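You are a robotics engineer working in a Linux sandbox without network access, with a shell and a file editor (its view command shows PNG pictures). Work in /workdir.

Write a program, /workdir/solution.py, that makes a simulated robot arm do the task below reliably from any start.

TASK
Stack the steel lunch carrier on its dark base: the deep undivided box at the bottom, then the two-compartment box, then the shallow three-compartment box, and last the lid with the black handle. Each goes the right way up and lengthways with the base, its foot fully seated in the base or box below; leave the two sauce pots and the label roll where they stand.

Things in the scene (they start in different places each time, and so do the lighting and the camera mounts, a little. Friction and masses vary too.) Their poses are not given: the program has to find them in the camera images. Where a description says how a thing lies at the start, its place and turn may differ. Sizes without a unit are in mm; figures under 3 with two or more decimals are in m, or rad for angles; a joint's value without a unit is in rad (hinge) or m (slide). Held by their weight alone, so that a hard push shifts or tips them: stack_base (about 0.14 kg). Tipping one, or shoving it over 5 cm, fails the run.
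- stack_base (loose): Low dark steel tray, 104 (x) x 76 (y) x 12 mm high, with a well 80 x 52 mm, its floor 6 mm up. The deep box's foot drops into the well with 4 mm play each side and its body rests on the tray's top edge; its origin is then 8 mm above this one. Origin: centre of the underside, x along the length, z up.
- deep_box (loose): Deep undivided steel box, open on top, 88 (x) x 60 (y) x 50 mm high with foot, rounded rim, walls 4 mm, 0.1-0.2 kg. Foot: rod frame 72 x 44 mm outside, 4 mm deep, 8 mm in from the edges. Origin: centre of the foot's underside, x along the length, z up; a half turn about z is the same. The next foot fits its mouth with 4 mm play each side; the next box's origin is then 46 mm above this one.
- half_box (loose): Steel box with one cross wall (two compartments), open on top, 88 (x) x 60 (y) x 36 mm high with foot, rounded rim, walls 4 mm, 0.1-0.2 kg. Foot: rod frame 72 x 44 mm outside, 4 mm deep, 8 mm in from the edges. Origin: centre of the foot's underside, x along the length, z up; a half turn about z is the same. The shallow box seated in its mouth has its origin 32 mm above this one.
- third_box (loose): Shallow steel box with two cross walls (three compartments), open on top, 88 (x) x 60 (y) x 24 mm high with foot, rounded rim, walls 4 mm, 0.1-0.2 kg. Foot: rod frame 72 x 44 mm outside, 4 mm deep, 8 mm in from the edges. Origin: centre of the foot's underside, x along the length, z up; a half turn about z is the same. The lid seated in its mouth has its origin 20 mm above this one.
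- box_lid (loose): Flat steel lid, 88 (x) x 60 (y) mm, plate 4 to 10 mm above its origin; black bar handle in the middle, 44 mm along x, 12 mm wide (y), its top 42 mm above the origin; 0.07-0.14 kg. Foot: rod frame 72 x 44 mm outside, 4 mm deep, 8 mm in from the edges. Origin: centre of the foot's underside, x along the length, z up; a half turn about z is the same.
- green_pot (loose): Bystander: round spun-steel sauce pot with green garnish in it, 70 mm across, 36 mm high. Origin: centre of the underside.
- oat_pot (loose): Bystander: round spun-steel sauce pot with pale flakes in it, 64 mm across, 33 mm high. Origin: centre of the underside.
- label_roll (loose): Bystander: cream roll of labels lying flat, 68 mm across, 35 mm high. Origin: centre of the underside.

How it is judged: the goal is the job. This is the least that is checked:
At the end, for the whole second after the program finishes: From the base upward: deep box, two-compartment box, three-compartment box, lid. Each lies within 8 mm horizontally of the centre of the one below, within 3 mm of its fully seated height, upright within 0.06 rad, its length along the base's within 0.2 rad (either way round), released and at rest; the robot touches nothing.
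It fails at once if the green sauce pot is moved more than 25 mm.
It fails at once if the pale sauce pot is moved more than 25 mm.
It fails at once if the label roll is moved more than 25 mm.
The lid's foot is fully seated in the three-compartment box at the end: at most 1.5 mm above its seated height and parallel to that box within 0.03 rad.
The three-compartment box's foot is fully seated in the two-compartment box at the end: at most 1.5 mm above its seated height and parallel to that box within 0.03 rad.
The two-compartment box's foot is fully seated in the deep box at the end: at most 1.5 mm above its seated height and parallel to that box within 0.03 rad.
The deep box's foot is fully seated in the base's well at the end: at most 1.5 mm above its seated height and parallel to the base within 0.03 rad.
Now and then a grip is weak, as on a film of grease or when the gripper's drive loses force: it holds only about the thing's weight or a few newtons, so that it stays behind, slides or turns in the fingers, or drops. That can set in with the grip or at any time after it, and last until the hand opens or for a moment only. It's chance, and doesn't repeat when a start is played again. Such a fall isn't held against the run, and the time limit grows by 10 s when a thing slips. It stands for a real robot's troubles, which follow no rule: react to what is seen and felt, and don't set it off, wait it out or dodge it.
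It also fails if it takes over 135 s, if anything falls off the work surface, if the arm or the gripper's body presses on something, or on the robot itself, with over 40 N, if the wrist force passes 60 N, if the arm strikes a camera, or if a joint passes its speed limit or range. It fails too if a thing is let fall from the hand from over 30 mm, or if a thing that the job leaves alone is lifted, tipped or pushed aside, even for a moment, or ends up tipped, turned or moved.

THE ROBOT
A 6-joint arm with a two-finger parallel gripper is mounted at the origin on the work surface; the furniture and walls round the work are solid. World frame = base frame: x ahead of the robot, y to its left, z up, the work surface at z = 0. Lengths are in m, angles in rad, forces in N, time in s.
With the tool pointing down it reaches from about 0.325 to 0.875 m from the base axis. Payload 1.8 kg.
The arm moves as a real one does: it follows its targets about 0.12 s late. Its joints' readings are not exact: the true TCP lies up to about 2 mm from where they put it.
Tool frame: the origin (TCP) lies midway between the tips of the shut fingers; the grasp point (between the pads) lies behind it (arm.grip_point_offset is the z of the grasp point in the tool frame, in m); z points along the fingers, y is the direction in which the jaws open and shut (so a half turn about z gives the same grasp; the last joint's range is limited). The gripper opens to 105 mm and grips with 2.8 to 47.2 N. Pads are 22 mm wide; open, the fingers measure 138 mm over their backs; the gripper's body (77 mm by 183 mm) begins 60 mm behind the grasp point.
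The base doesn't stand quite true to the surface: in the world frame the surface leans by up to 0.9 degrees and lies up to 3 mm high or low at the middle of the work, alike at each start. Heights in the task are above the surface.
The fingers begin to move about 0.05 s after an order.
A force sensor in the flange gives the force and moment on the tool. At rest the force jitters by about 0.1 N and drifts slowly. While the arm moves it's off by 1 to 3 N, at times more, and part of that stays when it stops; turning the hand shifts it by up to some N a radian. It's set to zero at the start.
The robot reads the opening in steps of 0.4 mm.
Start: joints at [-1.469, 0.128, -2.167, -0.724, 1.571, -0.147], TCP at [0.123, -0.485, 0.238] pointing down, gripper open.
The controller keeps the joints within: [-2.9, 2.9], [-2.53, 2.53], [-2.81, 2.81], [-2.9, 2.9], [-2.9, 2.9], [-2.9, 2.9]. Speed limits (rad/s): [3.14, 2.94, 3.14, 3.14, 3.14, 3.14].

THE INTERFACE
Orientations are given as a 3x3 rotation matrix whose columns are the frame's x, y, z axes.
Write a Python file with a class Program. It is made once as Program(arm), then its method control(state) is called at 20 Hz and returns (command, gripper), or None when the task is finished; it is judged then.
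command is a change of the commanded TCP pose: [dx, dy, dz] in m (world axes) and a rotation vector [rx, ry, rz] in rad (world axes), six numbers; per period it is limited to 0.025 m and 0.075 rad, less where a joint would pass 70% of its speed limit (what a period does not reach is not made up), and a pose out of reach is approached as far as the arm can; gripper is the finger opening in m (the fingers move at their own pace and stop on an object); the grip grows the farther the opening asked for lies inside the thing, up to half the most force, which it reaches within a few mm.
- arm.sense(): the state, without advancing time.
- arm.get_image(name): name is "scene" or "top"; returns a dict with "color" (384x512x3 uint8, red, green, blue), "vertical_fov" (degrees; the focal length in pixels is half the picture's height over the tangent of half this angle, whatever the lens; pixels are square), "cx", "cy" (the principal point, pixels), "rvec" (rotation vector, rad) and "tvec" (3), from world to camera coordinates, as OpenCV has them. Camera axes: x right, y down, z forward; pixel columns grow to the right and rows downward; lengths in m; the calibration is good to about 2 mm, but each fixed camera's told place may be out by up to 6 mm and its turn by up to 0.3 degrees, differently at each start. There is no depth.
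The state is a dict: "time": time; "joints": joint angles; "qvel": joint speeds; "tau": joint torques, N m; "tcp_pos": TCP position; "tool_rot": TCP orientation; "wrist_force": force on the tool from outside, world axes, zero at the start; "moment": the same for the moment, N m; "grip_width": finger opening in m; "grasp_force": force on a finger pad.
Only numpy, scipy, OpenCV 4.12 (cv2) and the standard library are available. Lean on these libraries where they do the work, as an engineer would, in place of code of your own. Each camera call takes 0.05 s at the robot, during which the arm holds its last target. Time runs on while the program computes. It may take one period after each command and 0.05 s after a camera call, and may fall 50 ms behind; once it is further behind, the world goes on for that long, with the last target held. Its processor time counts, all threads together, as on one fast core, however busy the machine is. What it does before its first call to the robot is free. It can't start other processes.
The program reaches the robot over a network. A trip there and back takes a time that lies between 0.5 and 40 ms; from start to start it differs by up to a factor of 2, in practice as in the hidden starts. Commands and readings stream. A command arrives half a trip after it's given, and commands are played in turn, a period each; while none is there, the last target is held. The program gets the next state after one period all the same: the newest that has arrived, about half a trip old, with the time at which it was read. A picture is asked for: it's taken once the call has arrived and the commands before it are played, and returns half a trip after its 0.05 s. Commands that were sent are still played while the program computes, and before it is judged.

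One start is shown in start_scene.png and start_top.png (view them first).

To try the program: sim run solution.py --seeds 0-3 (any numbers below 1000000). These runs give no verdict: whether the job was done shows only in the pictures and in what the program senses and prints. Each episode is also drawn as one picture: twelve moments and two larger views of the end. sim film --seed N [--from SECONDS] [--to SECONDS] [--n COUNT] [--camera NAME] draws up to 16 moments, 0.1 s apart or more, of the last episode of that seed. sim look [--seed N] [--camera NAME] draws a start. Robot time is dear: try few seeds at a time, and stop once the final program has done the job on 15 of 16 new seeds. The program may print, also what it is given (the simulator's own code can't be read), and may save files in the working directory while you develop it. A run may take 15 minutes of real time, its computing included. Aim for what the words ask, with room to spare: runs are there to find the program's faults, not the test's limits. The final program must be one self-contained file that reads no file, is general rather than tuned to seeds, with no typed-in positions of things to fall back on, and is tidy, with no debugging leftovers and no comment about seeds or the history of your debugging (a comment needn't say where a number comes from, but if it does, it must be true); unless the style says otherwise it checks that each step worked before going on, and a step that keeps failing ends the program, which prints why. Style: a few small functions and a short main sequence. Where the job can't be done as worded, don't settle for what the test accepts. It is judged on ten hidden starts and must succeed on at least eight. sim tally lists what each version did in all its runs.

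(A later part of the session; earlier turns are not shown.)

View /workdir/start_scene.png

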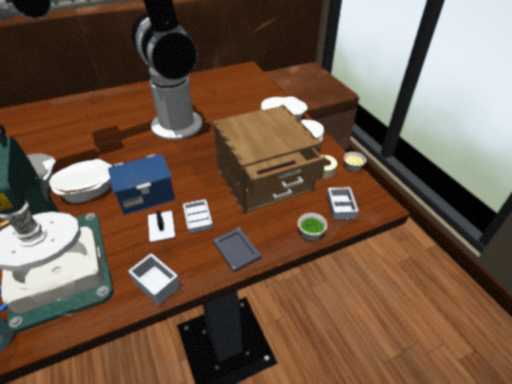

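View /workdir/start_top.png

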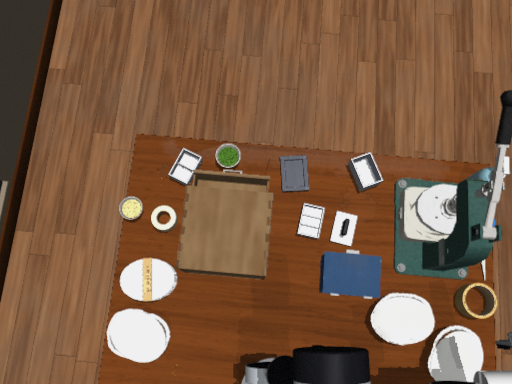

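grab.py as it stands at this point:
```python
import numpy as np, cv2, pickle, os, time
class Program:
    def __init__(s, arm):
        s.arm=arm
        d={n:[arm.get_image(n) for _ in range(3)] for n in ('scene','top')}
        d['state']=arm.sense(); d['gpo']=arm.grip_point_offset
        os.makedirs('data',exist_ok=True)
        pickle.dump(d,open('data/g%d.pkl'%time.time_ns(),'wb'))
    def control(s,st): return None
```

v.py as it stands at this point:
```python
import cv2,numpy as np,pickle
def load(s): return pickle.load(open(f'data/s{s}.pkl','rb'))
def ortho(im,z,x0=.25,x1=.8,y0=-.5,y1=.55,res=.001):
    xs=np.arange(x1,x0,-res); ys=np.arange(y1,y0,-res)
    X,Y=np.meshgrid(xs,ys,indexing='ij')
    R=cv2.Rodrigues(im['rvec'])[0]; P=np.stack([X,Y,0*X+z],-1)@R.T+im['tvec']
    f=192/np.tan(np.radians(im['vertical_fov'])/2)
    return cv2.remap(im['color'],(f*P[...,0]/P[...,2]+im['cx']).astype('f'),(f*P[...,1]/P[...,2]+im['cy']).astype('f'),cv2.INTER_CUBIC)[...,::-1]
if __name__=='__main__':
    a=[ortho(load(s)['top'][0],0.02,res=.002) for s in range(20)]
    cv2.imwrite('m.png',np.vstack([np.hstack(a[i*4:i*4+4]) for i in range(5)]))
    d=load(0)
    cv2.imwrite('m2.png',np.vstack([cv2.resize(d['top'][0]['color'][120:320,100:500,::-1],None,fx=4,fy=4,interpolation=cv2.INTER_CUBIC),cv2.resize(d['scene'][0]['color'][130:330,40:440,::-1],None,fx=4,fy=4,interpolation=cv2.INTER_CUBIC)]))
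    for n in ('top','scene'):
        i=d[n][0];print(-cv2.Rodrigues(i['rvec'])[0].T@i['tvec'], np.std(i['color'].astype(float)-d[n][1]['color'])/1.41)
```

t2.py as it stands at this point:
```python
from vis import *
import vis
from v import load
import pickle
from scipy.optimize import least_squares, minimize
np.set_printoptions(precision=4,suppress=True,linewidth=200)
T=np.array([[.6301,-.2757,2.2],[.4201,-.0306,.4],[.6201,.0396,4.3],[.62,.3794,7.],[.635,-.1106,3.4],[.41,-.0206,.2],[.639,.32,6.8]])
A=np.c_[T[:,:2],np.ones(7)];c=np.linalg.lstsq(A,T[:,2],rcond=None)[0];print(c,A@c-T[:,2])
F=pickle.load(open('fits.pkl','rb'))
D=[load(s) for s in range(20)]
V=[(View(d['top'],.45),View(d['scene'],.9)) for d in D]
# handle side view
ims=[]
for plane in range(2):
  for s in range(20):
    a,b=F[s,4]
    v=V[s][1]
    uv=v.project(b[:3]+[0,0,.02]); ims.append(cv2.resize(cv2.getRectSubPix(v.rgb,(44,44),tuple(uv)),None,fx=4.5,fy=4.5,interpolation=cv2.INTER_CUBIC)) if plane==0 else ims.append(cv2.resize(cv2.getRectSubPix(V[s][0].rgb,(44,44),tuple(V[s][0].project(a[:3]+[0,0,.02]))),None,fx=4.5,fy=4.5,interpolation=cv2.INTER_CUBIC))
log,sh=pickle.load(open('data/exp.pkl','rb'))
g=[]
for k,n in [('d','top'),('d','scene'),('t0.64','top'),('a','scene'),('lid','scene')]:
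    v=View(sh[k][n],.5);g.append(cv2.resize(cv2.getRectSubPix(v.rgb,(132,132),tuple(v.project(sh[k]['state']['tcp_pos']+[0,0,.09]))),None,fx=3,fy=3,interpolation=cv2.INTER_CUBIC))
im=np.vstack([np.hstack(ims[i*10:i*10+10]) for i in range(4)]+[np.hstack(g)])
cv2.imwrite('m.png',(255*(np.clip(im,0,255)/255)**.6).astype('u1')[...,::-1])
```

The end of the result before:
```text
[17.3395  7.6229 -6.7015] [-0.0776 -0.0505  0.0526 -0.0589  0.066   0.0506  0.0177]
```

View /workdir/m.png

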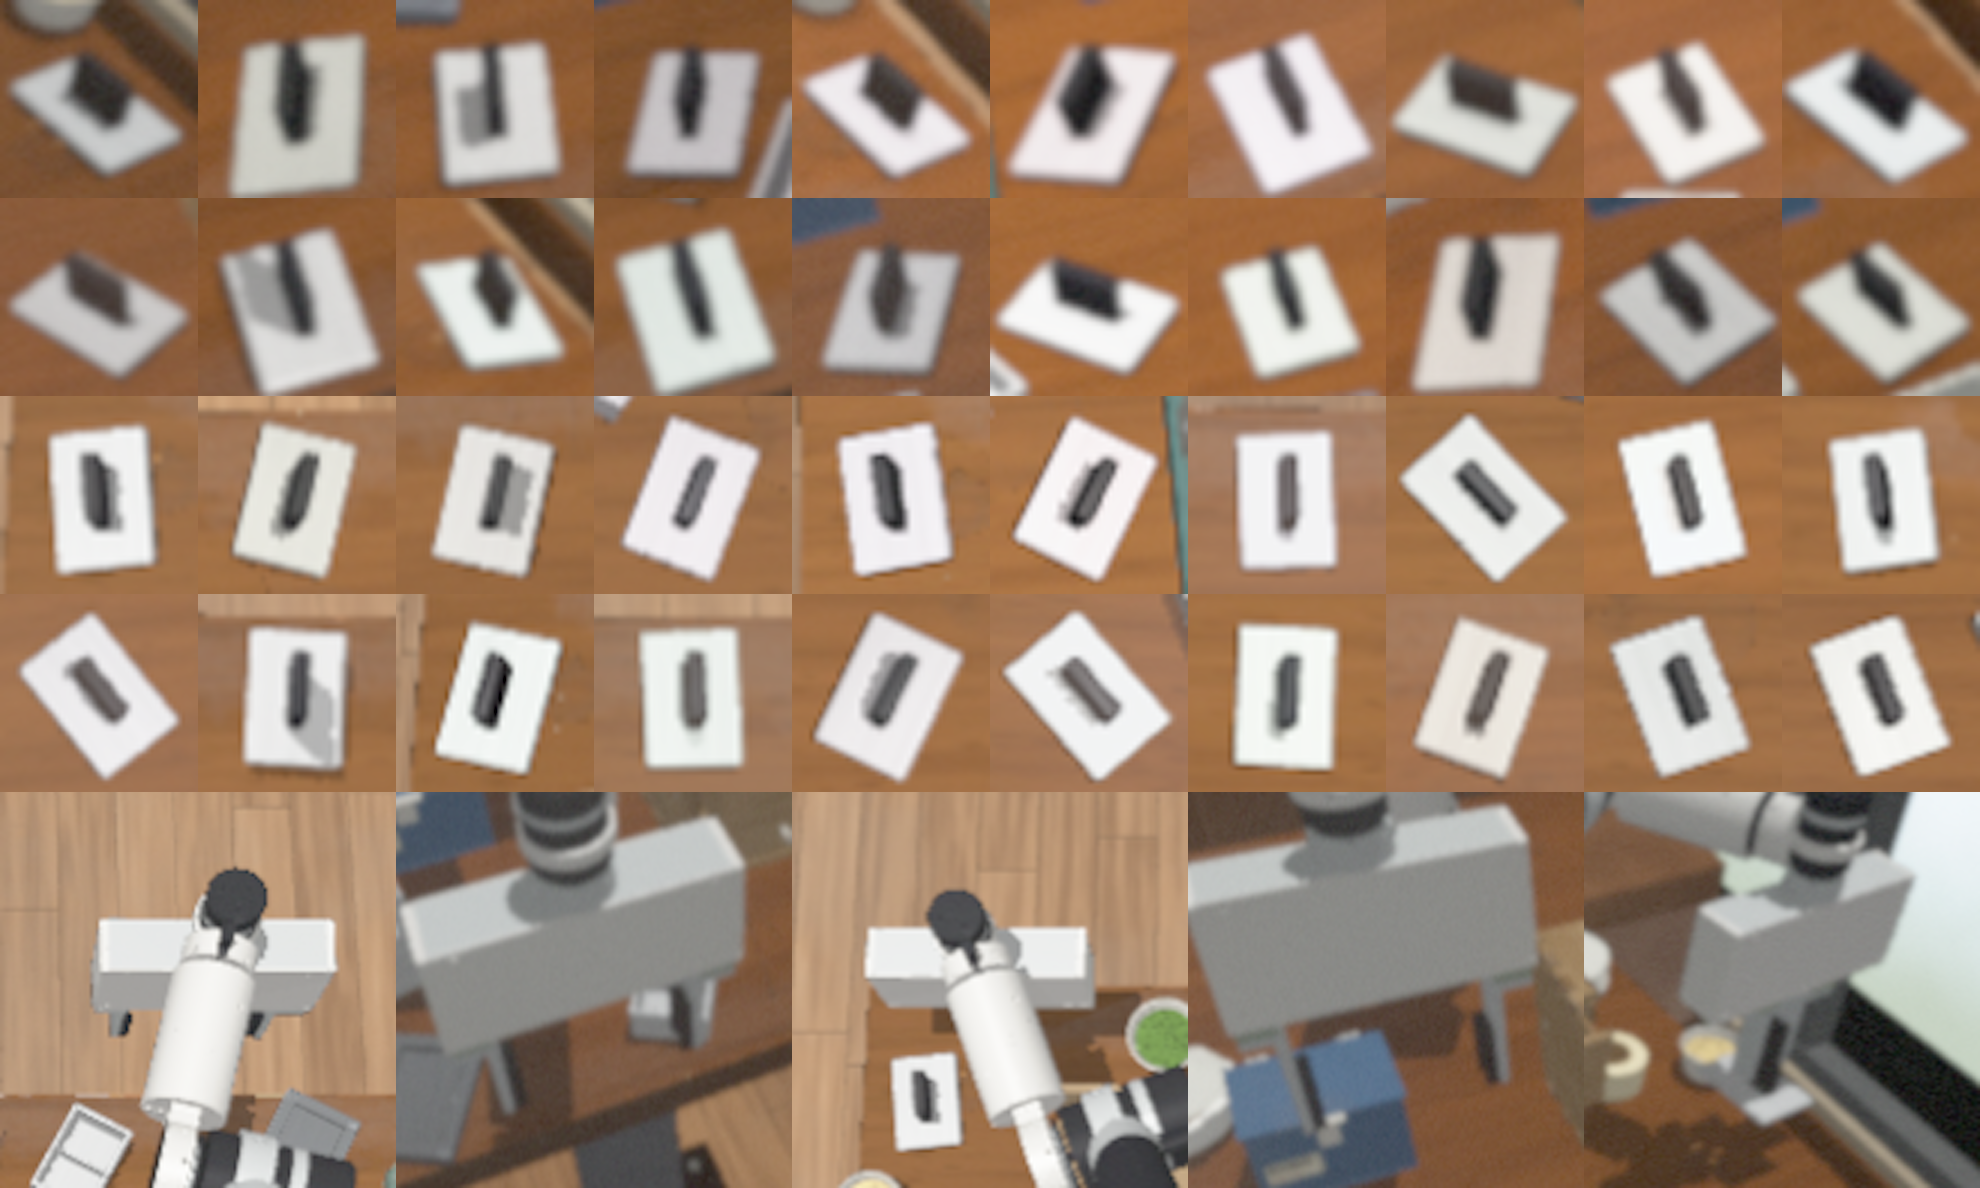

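```bash
cd /workdir; cat > solution.py <<'E'
"""Stack the lunch carrier: find the parts by fitting drawn models to both cameras' pictures,
calibrate the cameras on the robot's own hand, then pick, seat by feel and check each part.

Everything is computed in the table frame, in which the work surface is z = 0.
A pose is [x, y, z, yaw, pitch, roll]; a frame is its 4x4 matrix.
"""
from collections import namedtuple
from itertools import product

import cv2
import numpy as np
from scipy.optimize import least_squares, linear_sum_assignment
from scipy.spatial.transform import Rotation

cv2.setNumThreads(1)

# ---------------------------------------------------------------- the cell and the parts

# The surface in the robot's frame, measured by touching it with the fingertips.
SURFACE = [0, 0, -0.0065, 0, -0.01734, 0.00762]
# Keep-out blocks round the fixed furniture, measured in the pictures: x0, x1, y0, y1, top.
FURNITURE = [(.280, .493, .048, .263, .176), (.490, .530, .057, .252, .166), (.530, .545, .125, .185, .150),  # chest
             (.260, .366, -.245, -.098, .092), (.366, .376, -.190, -.150, .092),                              # cash box
             (.330, .600, -.480, -.292, .026), (.415, .580, -.470, -.310, .075),                              # press: bed
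             (.455, .530, -.470, -.313, .140), (.420, .568, -.470, -.330, .140),                              # disc
             (.335, .560, -.470, -.356, .500)]                                                                # frame
PARK = [0.25, -0.26, 0.27, 0, 0, 0]
SHOW_SPOTS = [(0.70, -0.12, 0.085), (0.67, 0.33, 0.085)]  # the top camera sees the hand against the floor here

STEEL, FLOOR, BLACK, DARK, HIDDEN = range(5)
Block = namedtuple('Block', 'bounds material layer')
Part = namedtuple('Part', 'shape rise span grip_z')  # rise: to the next origin; span: across and lengthways
Grip = namedtuple('Grip', 'frame span opening')      # frame: the hand's, in the part's


def block(x0, x1, y0, y1, z0, z1, material=STEEL, layer=1):
    return Block(np.array([[x0, y0, z0], [x1, y1, z1]]) / 1000, material, layer)


def tray(a, b, wall, bottom, floor, top, dividers=(), material=STEEL):
    sides = [(-a, a, -b, wall - b), (-a, a, b - wall, b), (-a, wall - a, wall - b, b - wall), (a - wall, a, wall - b, b - wall)]
    return [block(-a, a, -b, b, bottom, floor, FLOOR if material == STEEL else material, 0),
            *[block(*side, bottom, top, material) for side in sides],
            *[block(x - 1.5, x + 1.5, wall - b, b - wall, floor, top - 5) for x in dividers]]


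PARTS = {'base': Part(tray(52, 38, 12, 0, 6, 12, material=DARK), .008, None, None),
         'deep box': Part(tray(44, 30, 4, 4, 9, 50), .046, (.060, .088), .022),
         'two-compartment box': Part(tray(44, 30, 4, 4, 9, 36, [0]), .032, (.060, .088), .012),
         'three-compartment box': Part(tray(44, 30, 4, 4, 9, 24, [-13.5, 13.5]), .020, (.060, .088), .007),
         'lid': Part([block(-44, 44, -30, 30, 4, 10), block(-21, 21, -5, 5, 10, 41, BLACK, 2)], .042, (.012, .044), .017)}
ORDER = list(PARTS)
HAND = [block(-20, 20, -91, 91, 72, 160), block(-150, 60, -50, 50, 160, 290, HIDDEN, 2)]
CORNERS = np.array([[i >> k & 1 for k in range(3)] for i in range(8)])
FACES = [([0, 2, 6, 4], [1, 3, 7, 5]), ([0, 1, 5, 4], [2, 3, 7, 6]), ([0, 1, 3, 2], [4, 5, 7, 6])]


class Failure(Exception):
    """The job cannot go on."""


class Mishap(Exception):
    """A step went wrong; it is worth looking again and retrying."""


def frame(pose):
    T = np.eye(4)
    T[:3, :3], T[:3, 3] = Rotation.from_euler('ZYX', pose[3:]).as_matrix(), pose[:3]
    return T


def apply(T, points):
    return points @ T[:3, :3].T + T[:3, 3]


def corners(shape):
    return np.array([b.bounds for b in shape])[:, CORNERS, [0, 1, 2]]


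def yaw_of(T):
    return np.arctan2(T[1, 0], T[0, 0])


def raised(T, dz):
    return frame([0, 0, dz, 0, 0, 0]) @ T


def difference(A, B):
    """The shift and the rotation vector that lead from frame A to frame B."""
    return np.r_[B[:3, 3] - A[:3, 3], Rotation.from_matrix(B[:3, :3] @ A[:3, :3].T).as_rotvec()]


def moved(T, step):
    T = T.copy()
    T[:3, :3], T[:3, 3] = Rotation.from_rotvec(step[3:]).as_matrix() @ T[:3, :3], T[:3, 3] + step[:3]
    return T


TABLE = frame(SURFACE)

# ---------------------------------------------------------------- seeing

FINE, LABELS = 4, 16
STEPS = np.array([.0007, .0007, .0007, .02, .02, .02])
FLAT, FREE = [0, 1, 3], list(range(6))


class Camera:
    """A fixed camera with its latest picture."""

    def __init__(self, arm, name, blur):
        self.arm, self.name, self.blur = arm, name, blur
        self.correction = np.zeros(6)

    def snap(self):
        shots = [self.arm.get_image(self.name) for _ in range(2)]
        self.rgb = np.mean([s['color'] for s in shots], 0, dtype=np.float32)
        red, blue = self.rgb[..., 0], self.rgb[..., 2]
        self.features = np.dstack([blue - 0.28 * red, 0.7 * (red - blue)])  # greyness and brownness
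        shot, told = shots[0], np.eye(4)
        told[:3, :3], told[:3, 3] = Rotation.from_rotvec(shot['rvec']).as_matrix(), shot['tvec']
        self.told = np.linalg.inv(told @ TABLE)
        self.focal = len(self.rgb) / 2 / np.tan(np.radians(shot['vertical_fov']) / 2)
        self.centre = np.array([shot['cx'], shot['cy']])
        self.correct(self.correction)

    def correct(self, correction):
        mount = moved(self.told, correction)
        self.correction, self.eye, self.inverse = correction, mount[:3, 3], np.linalg.inv(mount)

    def project(self, points):
        p = apply(self.inverse, points)
        return self.focal * p[..., :2] / p[..., 2:] + self.centre

    def plan_view(self, z, cell):
        """Grid points over the work area at height z, and the colours seen there."""
        x, y = np.meshgrid(np.arange(0.28, 0.74, cell), np.arange(-0.42, 0.52, cell), indexing='ij')
        points = np.dstack([x, y, np.full_like(x, z)])
        return points, cv2.remap(self.rgb, self.project(points).astype(np.float32), None, cv2.INTER_LINEAR)


def paint(camera, labels, origin, shape, pose):
    """Draw a shape's visible faces, far to near, labelled by material and direction."""
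    T = frame(pose)
    eye = (camera.eye - T[:3, 3]) @ T[:3, :3]
    bounds = np.array([b.bounds for b in shape])
    gaps = np.abs(eye - np.clip(eye, bounds[:, 0], bounds[:, 1]))
    uv = (camera.project(apply(T, corners(shape))) - origin + 0.5) * FINE - 0.5
    uv = np.round(uv * 16).astype(np.int32)
    for i in np.lexsort((-gaps[:, 0], -gaps[:, 1], [b.layer for b in shape])):
        for axis in np.flatnonzero(gaps[i]):
            face = FACES[axis][int(eye[axis] > bounds[i, 1, axis])]
            cv2.fillConvexPoly(labels, uv[i, face], int(1 + 3 * shape[i].material + axis), shift=4)


def compare(camera, shape, pose, free, behind):
    """Compare the drawn shape with the picture: weighted Jacobian, weighted error and misfit."""
    uv = camera.project(apply(frame(pose), corners(shape))).reshape(-1, 2).astype(int)
    limit = np.array(camera.rgb.shape[1::-1])
    origin = np.clip(uv.min(0) - 5, 0, limit - 8)
    width, height = np.clip(uv.max(0) + 6, origin + 8, limit) - origin
    cells = LABELS * np.arange(width * height).reshape(height, width).repeat(FINE, 0).repeat(FINE, 1)
    backdrop, alone = np.zeros((2, *cells.shape), np.uint8)
    for other in behind:
        paint(camera, backdrop, origin, *other)

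    def draw(at):
        labels = backdrop.copy()
        paint(camera, labels, origin, shape, at)
        return labels

    def shade(at):
        fine = cv2.LUT(cv2.merge([draw(at)] * 2), palette)
        return cv2.GaussianBlur(cv2.resize(fine, (width, height), interpolation=cv2.INTER_AREA), (0, 0), camera.blur)[near]

    cover = np.bincount((cells + draw(pose)).ravel(), minlength=width * height * LABELS).reshape(height, width, LABELS)
    cover = cv2.GaussianBlur(cover / FINE ** 2, (0, 0), camera.blur)
    paint(camera, alone, origin, shape, pose)
    inside = alone[FINE // 2::FINE, FINE // 2::FINE] > 0
    near = (cv2.dilate(inside.astype(np.uint8), np.ones((7, 7))) > 0) & (cover[..., 1 + 3 * HIDDEN:].sum(2) < 0.01)
    if not (inside & near).any():
        return np.zeros((1, len(free))), np.zeros(1), np.inf
    A, seen = cover[near], camera.features[origin[1]:origin[1] + height, origin[0]:origin[0] + width][near]
    spread = 0.3 * np.linalg.norm(seen[inside[near]].mean(0) - [0, 45]) + 1
    weight = np.ones(len(A))
    for _ in range(3):  # the faces' colours are unknown: solve for them, discounting shadows and clutter
        colours = np.linalg.solve((A.T * weight) @ A + 0.01 * np.eye(LABELS), (A.T * weight) @ seen)
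        error = seen - A @ colours
        weight = 1 / (1 + (error ** 2).sum(1) / spread ** 2)
    palette = np.zeros((256, 1, 2), np.float32)
    palette[:LABELS, 0] = colours
    scale = np.sqrt(weight)[:, None] / spread
    J = np.stack([(scale * (shade(pose + d) - shade(pose - d)) / 2).ravel() for d in np.diag(STEPS)[free]], 1)
    return J, (scale * error).ravel(), -np.log(weight).mean()


def fit(cameras, shape, pose, free=FLAT, behind=(), rounds=12):
    """Refine the free coordinates of a pose until the shape matches the pictures."""
    pose = np.array(pose, float)
    for _ in range(rounds):
        J, error, misfit = zip(*[compare(c, shape, pose, free, behind) for c in cameras])
        step = np.linalg.lstsq(np.vstack(J), np.concatenate(error), rcond=1e-3)[0]
        pose[free] += np.clip(1.3 * step, -4, 4) * STEPS[free]
        if np.abs(step).max() < 0.1:
            break
    return pose, np.mean(misfit)


def grey_patches(top, z, least, cell=0.004):
    """Rough poses of the grey rectangles of about a part's size, taken to lie at height z."""
    points, rgb = top.plan_view(z, cell)
    grey = np.clip((0.38 - np.ptp(rgb, axis=2) / (rgb.max(2) + 10)) / 0.14, 0, 1)
    u, v = np.mgrid[-22:23, -22:23] * cell
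    templates, scores = list(product([(.045, .032), (.052, .038)], np.radians(np.arange(-90, 90, 7.5)))), []
    for (a, b), yaw in templates:
        d = np.maximum(np.abs(u * np.cos(yaw) + v * np.sin(yaw)) - a, np.abs(v * np.cos(yaw) - u * np.sin(yaw)) - b)
        inside, ring = (d < -0.002) & (d > -0.016), (d > 0.002) & (d < 0.012)
        scores.append(cv2.filter2D(grey, -1, inside / inside.sum() - ring / ring.sum()))
    best, which = np.max(scores, 0), np.argmax(scores, 0)
    peaks = np.argwhere((best == cv2.dilate(best, np.ones((21, 21)))) & (best > least))
    return [np.array([*points[i, j, :2], z - 0.02, templates[which[i, j]][1], 0, 0]) for i, j in peaks]


def identify(top, scene):
    """Each part's pose on the table as the top camera and as the scene camera has it."""
    patches = grey_patches(top, 0.02, 0.6)
    if len(patches) < len(PARTS):
        raise Failure(f'only {len(patches)} of the five parts can be seen')
    misfit, poses = np.zeros((len(PARTS), len(patches))), {}
    for (i, part), (j, patch) in product(enumerate(PARTS.values()), enumerate(patches)):
        above, first = fit([top], part.shape, patch)
        aside, second = fit([scene], part.shape, above, rounds=16)
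        misfit[i, j], poses[i, j] = first + second, (above, aside)
    return {ORDER[i]: poses[i, j] for i, j in zip(*linear_sum_assignment(misfit))}


def calibrate(top, scene, sightings, hand_sightings):
    """Correct both cameras' mounts so that they agree with each other and with the robot."""
    lift, hand_lift = [0, 0, 0.02], [0, 0, 0.15]
    pixels = [camera.project(np.array([s[k][:3] for s in sightings.values()]) + lift) for k, camera in enumerate((top, scene))]
    hand, hand_seen = (np.array(points) + hand_lift for points in zip(*hand_sightings))
    hand_pixels = top.project(hand_seen)
    prior = np.tile([.0035] * 3 + [.003] * 3, 2)

    def errors(x):
        top.correct(x[:6]), scene.correct(x[6:12])
        points = np.c_[x[12:].reshape(-1, 2), np.zeros(len(sightings))] + lift
        return np.r_[x[:12] / prior, (top.project(hand) - hand_pixels).ravel() / 0.2,
                     (top.project(points) - pixels[0]).ravel() / 0.2, (scene.project(points) - pixels[1]).ravel() / 0.3]

    x = least_squares(errors, np.r_[np.zeros(12), np.ravel([s[0][:2] for s in sightings.values()])], loss='soft_l1', x_scale=0.003).x
    errors(x)
    return {name: np.r_[xy, s[0][2:]] for (name, s), xy in zip(sightings.items(), x[12:].reshape(-1, 2))}


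# ---------------------------------------------------------------- planning

def grid(x0, x1, y0, y1, z):
    x, y = np.meshgrid(*[np.linspace(a, b, int((b - a) / 0.008) + 2) for a, b in ((x0, x1), (y0, y1))])
    return np.c_[x.ravel(), y.ravel(), np.full(x.size, z)]


def obstacles(top, poses, without):
    """Points on top of the furniture, of the other parts and of whatever else is not wood-brown."""
    points, rgb = top.plan_view(0.03, 0.004)
    strange = ((rgb[..., 1] > 0.85 * rgb[..., 0]) & (rgb[..., 1] > 50)).astype(np.uint8)
    known, cloud = np.zeros((top.rgb.shape[0] * FINE, top.rgb.shape[1] * FINE), np.uint8), [grid(*f) for f in FURNITURE]
    for name, pose in poses.items():
        paint(top, known, 0, PARTS[name].shape, pose)
        if name != without:
            cloud += [apply(frame(pose), grid(*b.bounds.T[:2].ravel(), b.bounds[1, 2])) for b in PARTS[name].shape]
    known = cv2.dilate(known[::FINE, ::FINE], np.ones((5, 5)))
    strange[cv2.remap(known, top.project(points).astype(np.float32), None, cv2.INTER_NEAREST) > 0] = 0
    return np.vstack([*cloud, points[cv2.morphologyEx(strange, cv2.MORPH_OPEN, np.ones((2, 2))) > 0] + [0, 0, 0.008]])


def hand_blocks(opening):
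    """Half length, half width and underside of the fingers and of the body."""
    return [(0.013, opening / 2 + 0.017, -0.001), (BODY_HALF, 0.092, 0.066)]
BODY_HALF=.0385

def gaps(cloud, T, half_x, half_y):
    local = (cloud - T[:3, 3]) @ T[:3, :3]
    return np.maximum(np.abs(local[:, 0]) - half_x, np.abs(local[:, 1]) - half_y), local[:, 2]


def clearance(cloud, T, blocks):
    """The sideways room that the blocks have when they come down to frame T."""
    room = []
    for half_x, half_y, underside in blocks:
        gap, height = gaps(cloud, T, half_x, half_y)
        room.append(gap[height > underside].min(initial=1))
    return min(room)


def travel_height(cloud, A, B, blocks):
    """The lowest height at which the blocks pass from A to B with room to spare."""
    height, step = max(A[2, 3], B[2, 3]) + 0.02, difference(A, B)
    for share, (half_x, half_y, underside) in product(np.linspace(0, 1, 25), blocks):
        T = moved(A, share * step)
        below = gaps(cloud, frame([*T[:3, 3], yaw_of(T), 0, 0]), half_x, half_y)[0] < 0.012
        height = max(height, cloud[below & (cloud[:, 2] < 0.3), 2].max(initial=0) + 0.015 - underside)
    return height


def grips(name):
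    """The ways to hold a part, each with a small cost (in m of clearance) for being less secure."""
    part = PARTS[name]
    for lengthways, slides in enumerate([(0, .006, -.006, .012, -.012), (0, .006, -.006)]):
        span = part.span[lengthways]
        for slide, higher in product(slides if span != 0.044 else [0], (0, 0.005)):
            place = [0, slide] if lengthways else [slide, 0]
            yield (Grip(frame([*place, part.grip_z + higher, lengthways * np.pi / 2, 0, 0]), span, min(span + 0.02, 0.105)),
                   0.002 * lengthways + 0.3 * abs(slide) + 0.2 * higher)


def plan(cloud, name, source, target):
    """The best grip for moving a part between two frames: clearance, grip, pick and place frames."""
    half_turn, options = frame([0, 0, 0, np.pi, 0, 0]), []
    for grip, cost in grips(name):
        pick = source @ grip.frame
        pick_room = clearance(cloud, pick, hand_blocks(grip.opening))
        for place in (target @ grip.frame, target @ half_turn @ grip.frame):
            room = min(pick_room, clearance(cloud, place, hand_blocks(grip.span + 0.012)), 0.012)
            for A, B in ((pick, place), (pick @ half_turn, place @ half_turn)):
                wrist = max(abs(yaw_of(T) - np.arctan2(T[1, 3], T[0, 3])) for T in (A, B))
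                turn = abs(yaw_of(B) - yaw_of(A))
                if wrist < 2.6 and turn < 2.9 and max(abs(yaw_of(A)), abs(yaw_of(B))) < 2.6:
                    options.append((room - cost - 0.0005 * (turn + 0.3 * wrist), room, grip, A, B))
    return max(options, key=lambda option: option[0])[1:]
E
for s in $(seq 20 59); do sim run grab.py --seeds $s >/dev/null; mv data/g*.pkl data/s$s.pkl; done
cat > t3.py <<'E'
import solution as S
from solution import *
from v import load
import pickle,time
from scipy.optimize import minimize
np.set_printoptions(precision=4,suppress=True,linewidth=200)
class Arm:
    def __init__(s,d): s.d=d;s.k=0
    def get_image(s,n): s.k+=1; return s.d[n][s.k%2]
def cams(d):
    a=Arm(d);t,s=Camera(a,'top',.45),Camera(a,'scene',.9);t.snap();s.snap();return t,s
if __name__=='__main__':
  log,sh=pickle.load(open('data/exp.pkl','rb'))
  def tf(st):
    T=np.eye(4);T[:3,:3]=st['tool_rot']@np.diag([1,-1,-1]);T[:3,3]=st['tcp_pos'];T=np.linalg.inv(TABLE)@T
    return np.r_[T[:3,3],Rotation.from_matrix(T[:3,:3]).as_euler('ZYX')]
  def f(x,pr=0):
    c=0
    for k,n in [('d',0),('t0.64',0),('a',0),('a',1),('d',1)]:
        p=tf(sh[k]['state']);q,m=fit([cams(sh[k])[n]],[block(-x[0],x[0],-x[1],x[1],x[2],x[3]),block(-150,60,-50,50,x[3],290,HIDDEN,2)],p,[0,1]);c+=m
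        if pr: print(k,n,(q-p)[:2],m)
    return c
  r=minimize(f,[20,91,72,160],method='Powell',options=dict(maxfev=150,xtol=.02),bounds=[(17,25),(86,95),(62,82),(145,175)]);print(r.x);f(r.x,1)
  out={}
  for s in range(60):
    t,sc=cams(load(s));t0=time.time();I=identify(t,sc);t1=time.time()-t0
    h=[(np.array([.7,y,.08]),)*2 for y in(-.1,.3)]
    P=calibrate(t,sc,I,h);out[s]=P
    L=[]
    for n in P:
        q,m=fit([t,sc],PARTS[n].shape,P[n],FREE);L.append([*(q-P[n])[:3]*1000,*(q[4:]*100),m])
    L=np.array(L);print(s,round(t1,1),np.abs(L).max(0).round(2),L[:,2].round(1))
  pickle.dump(out,open('poses.pkl','wb'))
E
OMP_NUM_THREADS=1 python3 t3.py
cat > t4.py <<'E'
from t3 import *
out=pickle.load(open('poses.pkl','rb'))
for s,P in out.items():
  t,sc=cams(load(s));line=''
  for bh in(.0385,.024):
    S.BODY_HALF=bh;Q=dict(P);r=[]
    for lo,n in zip(ORDER,ORDER[1:]):
        c=obstacles(t,Q,n);tg=Q[lo]+[0,0,PARTS[lo].rise,0,0,0]
        room,g,A,B=plan(c,n,frame(Q[n]),frame(tg));Q[n]=tg;r.append('%4.0f%s'%(room*1000,'L' if g.span in(.088,.044) else ' '))
    line+=' '.join(r)+' | '
  print(s,line,P['base'][[0,1,3]].round(2))
E
OMP_NUM_THREADS=1 python3 t4.py
```

```text
[ 21.4372  92.9977  75.9116 160.9975]
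d 0 [ 0.0086 -0.0045] 0.1845533835432443
t0.64 0 [ 0.0092 -0.0001] 0.27234859733759387
a 0 [ 0.0084 -0.0053] 0.37507456678736095
a 1 [-0.0333  0.0009] 0.17071762021481687
d 1 [-0.0203  0.0004] 0.2521767916781686
0 1.3 [0.5  0.9  0.34 2.17 2.84 0.09] [-0.3  0.1 -0.3  0.2  0.1]
1 1.1 [1.12 1.84 1.24 3.67 3.89 0.16] [-0.3  0.2  0.3 -0.1 -1.2]
2 1.3 [0.41 0.75 0.95 2.12 2.4  0.17] [ 0.9 -0.3 -0.5  0.1  0.2]
3 1.0 [0.59 0.65 0.77 1.93 2.77 0.1 ] [ 0.8 -0.  -0.1  0.1 -0.4]
4 1.0 [1.34 0.79 0.62 2.34 3.24 0.16] [ 0.6 -0.5 -0.2 -0.3  0.2]
5 1.0 [0.2  0.72 0.42 1.68 4.72 0.13] [ 0.2  0.2 -0.4  0.1 -0.3]
6 1.0 [1.09 0.17 0.25 3.04 2.36 0.11] [ 0.2 -0.1 -0.1  0.2 -0.2]
7 1.1 [1.21 0.59 0.79 3.15 3.14 0.15] [ 0.4  0.8 -0.2 -0.5 -0.3]
8 1.0 [0.59 0.39 0.78 2.42 2.93 0.09] [-0.2 -0.4 -0.2  0.8 -0.3]
9 1.4 [1.46 0.41 0.73 2.54 3.05 0.08] [ 0.  -0.2 -0.7  0.2 -0. ]
10 1.1 [0.16 0.51 0.51 1.38 3.81 0.08] [ 0.2 -0.5 -0.3  0.2 -0. ]
11 1.1 [0.3  0.62 1.14 2.14 2.65 0.16] [ 1.1  0.3 -0.1 -0.3 -1. ]
12 1.0 [0.54 0.67 0.42 2.14 2.3  0.14] [ 0.1 -0.4  0.3  0.3  0. ]
13 1.3 [0.44 0.22 0.47 1.51 3.54 0.06] [-0.1 -0.   0.5  0.1 -0.3]
14 1.0 [0.5  1.07 0.62 0.77 3.46 0.21] [ 0.3  0.3 -0.1 -0.2 -0.6]
15 1.1 [0.64 1.5  0.57 1.61 3.97 0.07] [-0.2 -0.1 -0.1  0.   0.6]
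16 1.1 [0.59 0.14 0.54 2.65 1.92 0.11] [ 0.2 -0.1 -0.5  0.2  0.3]
17 1.0 [0.98 0.81 1.26 3.58 3.1  0.09] [-0.   0.1 -0.   0.7 -1.3]
18 1.0 [0.19 0.35 0.57 1.35 1.76 0.1 ] [-0.2  0.1  0.3  0.1 -0.6]
19 1.2 [0.32 0.65 0.64 1.78 3.72 0.1 ] [-0.2 -0.5 -0.   0.6 -0.3]
20 1.1 [0.32 0.86 0.63 1.38 5.18 0.2 ] [ 0.   0.6  0.  -0.1 -0.3]
21 1.4 [0.57 1.54 0.45 2.42 3.24 0.14] [ 0.3 -0.3  0.3 -0.2  0.5]
22 1.1 [0.5  0.68 0.61 2.36 2.28 0.08] [ 0.6 -0.6 -0.2  0.1  0.3]
23 1.1 [0.23 0.62 0.82 1.72 3.86 0.17] [ 0.6  0.1  0.8 -0.1 -0.4]
24 1.3 [1.56 0.55 0.82 3.35 3.91 0.09] [-0.1 -0.1 -0.8 -0.1  0.3]
25 1.0 [0.84 0.47 0.61 2.28 3.52 0.13] [-0.6 -0.6  0.5 -0.1  0.2]
26 1.0 [0.36 0.62 0.94 2.11 4.79 0.12] [ 0.8 -0.3 -0.9 -0.2  0.6]
27 1.0 [1.06 1.15 0.74 3.78 2.76 0.09] [ 0.7 -0.1 -0.5  0.2 -0.2]
28 1.0 [1.57 0.45 0.4  4.54 2.15 0.18] [ 0.2 -0.4  0.3 -0.2 -0.2]
29 1.1 [0.26 0.6  1.39 1.53 3.48 0.07] [-0.1  0.5  0.6 -0.1 -1.4]
30 1.2 [0.66 1.24 0.32 3.64 4.59 0.25] [ 0.1 -0.2  0.2 -0.1 -0.3]
31 1.5 [1.21 0.61 0.6  3.28 4.67 0.09] [-0.  -0.3 -0.1  0.3 -0.6]
32 1.1 [0.64 0.86 0.23 1.93 5.48 0.12] [-0.   0.2 -0.2 -0.1  0.1]
33 1.2 [0.72 0.79 1.51 2.99 1.51 0.22] [ 0.1  1.5 -0.4 -0.4  0.5]
34 1.2 [1.2  0.46 1.01 2.8  2.05 0.17] [ 1.   0.1 -0.5 -0.6  0.3]
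35 1.1 [0.41 1.43 0.55 2.09 3.3  0.12] [ 0.3  0.1  0.5 -0.2 -0.5]
36 1.2 [0.51 0.4  1.37 2.15 1.55 0.07] [ 1.4 -0.2  0.  -0.1 -0.6]
37 1.3 [1.36 1.35 1.07 1.78 4.97 0.08] [ 0.2  0.  -0.1  0.2 -1.1]
38 1.4 [0.97 1.15 0.67 1.69 4.65 0.13] [-0.5  0.1 -0.1  0.7 -0.4]
39 1.0 [0.29 0.42 0.45 1.66 3.28 0.07] [-0.2 -0.4  0.4  0.4 -0. ]
40 1.1 [1.15 2.41 1.71 4.16 6.16 0.3 ] [ 0.7  0.9 -1.  -1.6  1.7]
41 1.2 [0.66 0.49 0.77 3.2  0.97 0.1 ] [-0.8  0.8 -0.5  0.6 -0.7]
42 1.1 [1.19 0.47 0.77 3.78 1.58 0.1 ] [ 0.2  0.4  0.4 -0.4 -0.8]
43 1.2 [0.49 1.17 0.64 1.86 3.08 0.18] [ 0.4  0.2 -0.   0.1 -0.6]
44 1.2 [0.3  0.21 0.36 1.54 1.25 0.17] [-0.4  0.2  0.1 -0.1  0.1]
45 1.5 [0.67 0.73 0.92 2.31 4.9  0.17] [ 0.3  0.4  0.2  0.3 -0.9]
46 1.2 [0.38 1.45 0.77 0.92 4.68 0.14] [ 0.2  0.1 -0.8  0.3 -0.4]
47 1.3 [0.36 0.16 0.61 1.3  1.14 0.08] [ 0.3  0.   0.   0.3 -0.6]
48 1.1 [1.32 1.11 0.58 4.02 3.56 0.1 ] [ 0.4 -0.6  0.4  0.1 -0.6]
49 1.3 [0.53 0.23 0.75 1.85 1.94 0.12] [-0.1  0.6 -0.1  0.7 -0.5]
50 1.1 [0.87 0.8  1.4  2.71 3.69 0.23] [-0.3  1.4 -0.7  0.1 -0.7]
51 1.0 [0.33 0.95 1.04 1.8  2.88 0.16] [ 1.  -0.  -0.5 -0.1 -0.4]
52 1.0 [0.38 0.39 0.7  1.1  2.96 0.12] [-0.1  0.7 -0.2 -0.2 -0.3]
53 1.1 [1.33 0.5  0.59 3.3  1.94 0.06] [ 0.3 -0.1 -0.6 -0.2 -0. ]
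54 1.2 [1.07 0.8  0.95 2.64 3.55 0.06] [ 0.6  0.1  0.1  0.  -0.9]
55 1.1 [1.07 0.84 0.47 3.28 3.22 0.19] [-0.3  0.   0.4  0.1 -0.5]
56 1.2 [1.76 0.72 1.19 5.24 1.73 0.2 ] [-0.5  1.2 -0.1 -0.6  0.1]
57 1.3 [0.27 0.82 0.84 2.21 2.46 0.13] [ 0.8  0.6 -0.1 -0.5 -0.8]
58 1.1 [0.37 0.96 0.64 1.53 2.87 0.12] [ 0.6  0.2  0.1 -0.6 -0.4]
59 1.1 [0.94 0.96 0.37 4.25 1.42 0.26] [ 0.1  0.   0.2 -0.4 -0.2]
0   12L   12    12    12  |   12L   12    12    12  |  [ 0.61 -0.22 -0.49]
1    6L   12L    2L   12  |    6L   12L    8L   12  |  [ 0.57 -0.02  0.45]
2   12L   12L   12L   12  |   12L   12L   12L   12  |  [ 0.43 -0.04 -0.41]
3   12L    8L    7     9L |   12L    8L    7    12L |  [ 0.48 -0.25  0.09]
4   12L  -12    12    12  |   12L  -12    12    12  |  [ 0.45 -0.1  -0.42]
5   12    12    12    -6  |   12    12    12     2  |  [ 0.53  0.39 -0.22]
6   12L   12L   -9L   12  |   12L   12    -0L   12  |  [ 0.57  0.3  -0.12]
7   12    12L   12L    3L |   12    12L   12L   10L |  [ 0.59 -0.11 -0.27]
8   12    12L   12    12L |   12    12L   12    12L |  [0.57 0.36 0.29]
9   12     4L   12    12  |   12     6L   12    12  |  [ 0.6  -0.01  0.27]
10    4L   12    12    -3L |    4L   12    12     3L |  [ 0.45 -0.16 -0.35]
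11   11L   11L    8L   12  |   12L   12L    8L   12  |  [ 0.44 -0.04 -0.47]
12   12     6    12L   12  |   12     6    12L   12  |  [ 0.59 -0.08 -0.32]
13   12    12    12    12  |   12    12    12    12  |  [ 0.57  0.39 -0.24]
14    5L   12L   12L    4  |    5L   12L   12L   12  |  [ 0.47 -0.25  0.37]
15   12    12    12     3  |   12    12    12    12  |  [ 0.58 -0.06 -0.45]
16   12    12    -9     7  |   12    12    -3L    7  |  [ 0.56 -0.07 -0.15]
17   12    -1    12L   12L |   12    -1    12L   12L |  [ 0.6  -0.07 -0.13]
18   12     1L   12    12  |   12     9L   12    12  |  [ 0.61 -0.19 -0.42]
19   12L    3L    8L   12  |   12L    3L   11L   12  |  [ 0.56  0.33 -0.44]
20   12    12    -1    12L |   12    12     5    12L |  [ 0.6  -0.11  0.02]
21   12L   12L   12L   12  |   12L   12L   12L   12  |  [ 0.48 -0.23 -0.41]
22   12    12     5    -6L |   12    12    11     3L |  [ 0.57 -0.08  0.15]
23   12L    4L   12    12  |   12L   12L   12    12  |  [ 0.47 -0.23 -0.39]
24   12L   12    12    12  |   12L   12    12    12  |  [ 0.59 -0.18  0.01]
25   12L    6    12    12  |   12L   12    12    12  |  [ 0.58 -0.15 -0.12]
26   12L   12L   -3L   12  |   12L   12L   -0L   12  |  [ 0.43 -0.06  0.21]
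27    7    12    12    12  |   12    12    12    12  |  [ 0.45 -0.2  -0.18]
28   12     3    12    12  |   12     3    12    12  |  [ 0.48 -0.08 -0.46]
29   11    11    12    12  |   12    12    12    12  |  [ 0.59 -0.   -0.23]
30    2L  -16L   12L   12L |   10L   -3    12L   12L |  [ 0.57 -0.27  0.11]
31   12    -3L   12    12  |   12     7L   12    12  |  [ 0.58  0.35 -0.03]
32   12L   12L   12     9L |   12L   12L   12    12L |  [ 0.59 -0.24 -0.18]
33   10    12    12    12  |   10    12    12    12  |  [ 0.6  -0.06 -0.25]
34   12L   12L   -5L   12  |   12L   12L    3L   12  |  [ 0.43 -0.04  0.15]
35   12     3    12    12  |   12    10    11    12  |  [0.53 0.35 0.45]
36    8L    5L    3L    3L |   12L    5L    3L    8L |  [ 0.42 -0.04 -0.09]
37   12    12    12    12  |   12    12    12    12  |  [ 0.6  -0.01  0.2 ]
38   12     7L   12    12  |   12    12L   12    12  |  [0.56 0.35 0.14]
39   12     6    12    12  |   12     9    12    12  |  [ 0.59  0.37 -0.19]
40    5    12    12    12L |    7    12    12    12L |  [ 0.48 -0.07 -0.44]
41   12    12    -3    11  |   12    12    12    11  |  [ 0.61 -0.05  0.33]
42   12    -1    12L   12L |   12     7L   12L   12L |  [ 0.59 -0.01  0.2 ]
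43    9     8L    7L    7L |   12     8L    7    12L |  [ 0.45 -0.18  0.35]
44   12L   12L   12    12L |   12L   12L   12    12L |  [ 0.47 -0.21  0.47]
45    6L   12L   12    12  |    6L   12L   12    12  |  [ 0.45 -0.23  0.31]
46   12L   12    12   -19L |   12L   12    12   -13  |  [ 0.6  -0.22  0.12]
47   12    12    12    12  |   12    12    12    12  |  [ 0.47 -0.06 -0.39]
48   12L   12L    9L   12  |   12    12L    9L   12  |  [ 0.58 -0.    0.19]
49   12     8L    1   -10  |   12     8L    8L   -2  |  [ 0.55 -0.16  0.12]
50   -4L   12L  -11    12L |   -5    12L   -5    12L |  [ 0.55 -0.02  0.47]
51   12L   12L   11L  -20L |   12L   12L   12L  -12  |  [ 0.43 -0.04 -0.28]
52    3L   12L    7L   12  |    3L   12L   12L   12  |  [ 0.59 -0.25 -0.49]
53   11L   12L   12    12  |   11L   12L   12    12  |  [ 0.45 -0.23  0.44]
54    5    12L   12    12  |    9    12L   12    12  |  [ 0.46 -0.15  0.08]
55   11L   12L   12L   -2  |   11L   12L   12L   -2  |  [ 0.57 -0.26 -0.28]
56   12    12    11L    6  |   12    12    12L    7  |  [ 0.58 -0.1   0.22]
57   10L   12L   11L   12  |   10L   12L   11L   12  |  [ 0.45 -0.04 -0.16]
58   12L   12L   12     4  |   12L   12L   12     4  |  [ 0.48 -0.23 -0.29]
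59   12L   -7L   12L   12L |   12L   -7L   12L   12L |  [ 0.54 -0.27 -0.13]
```

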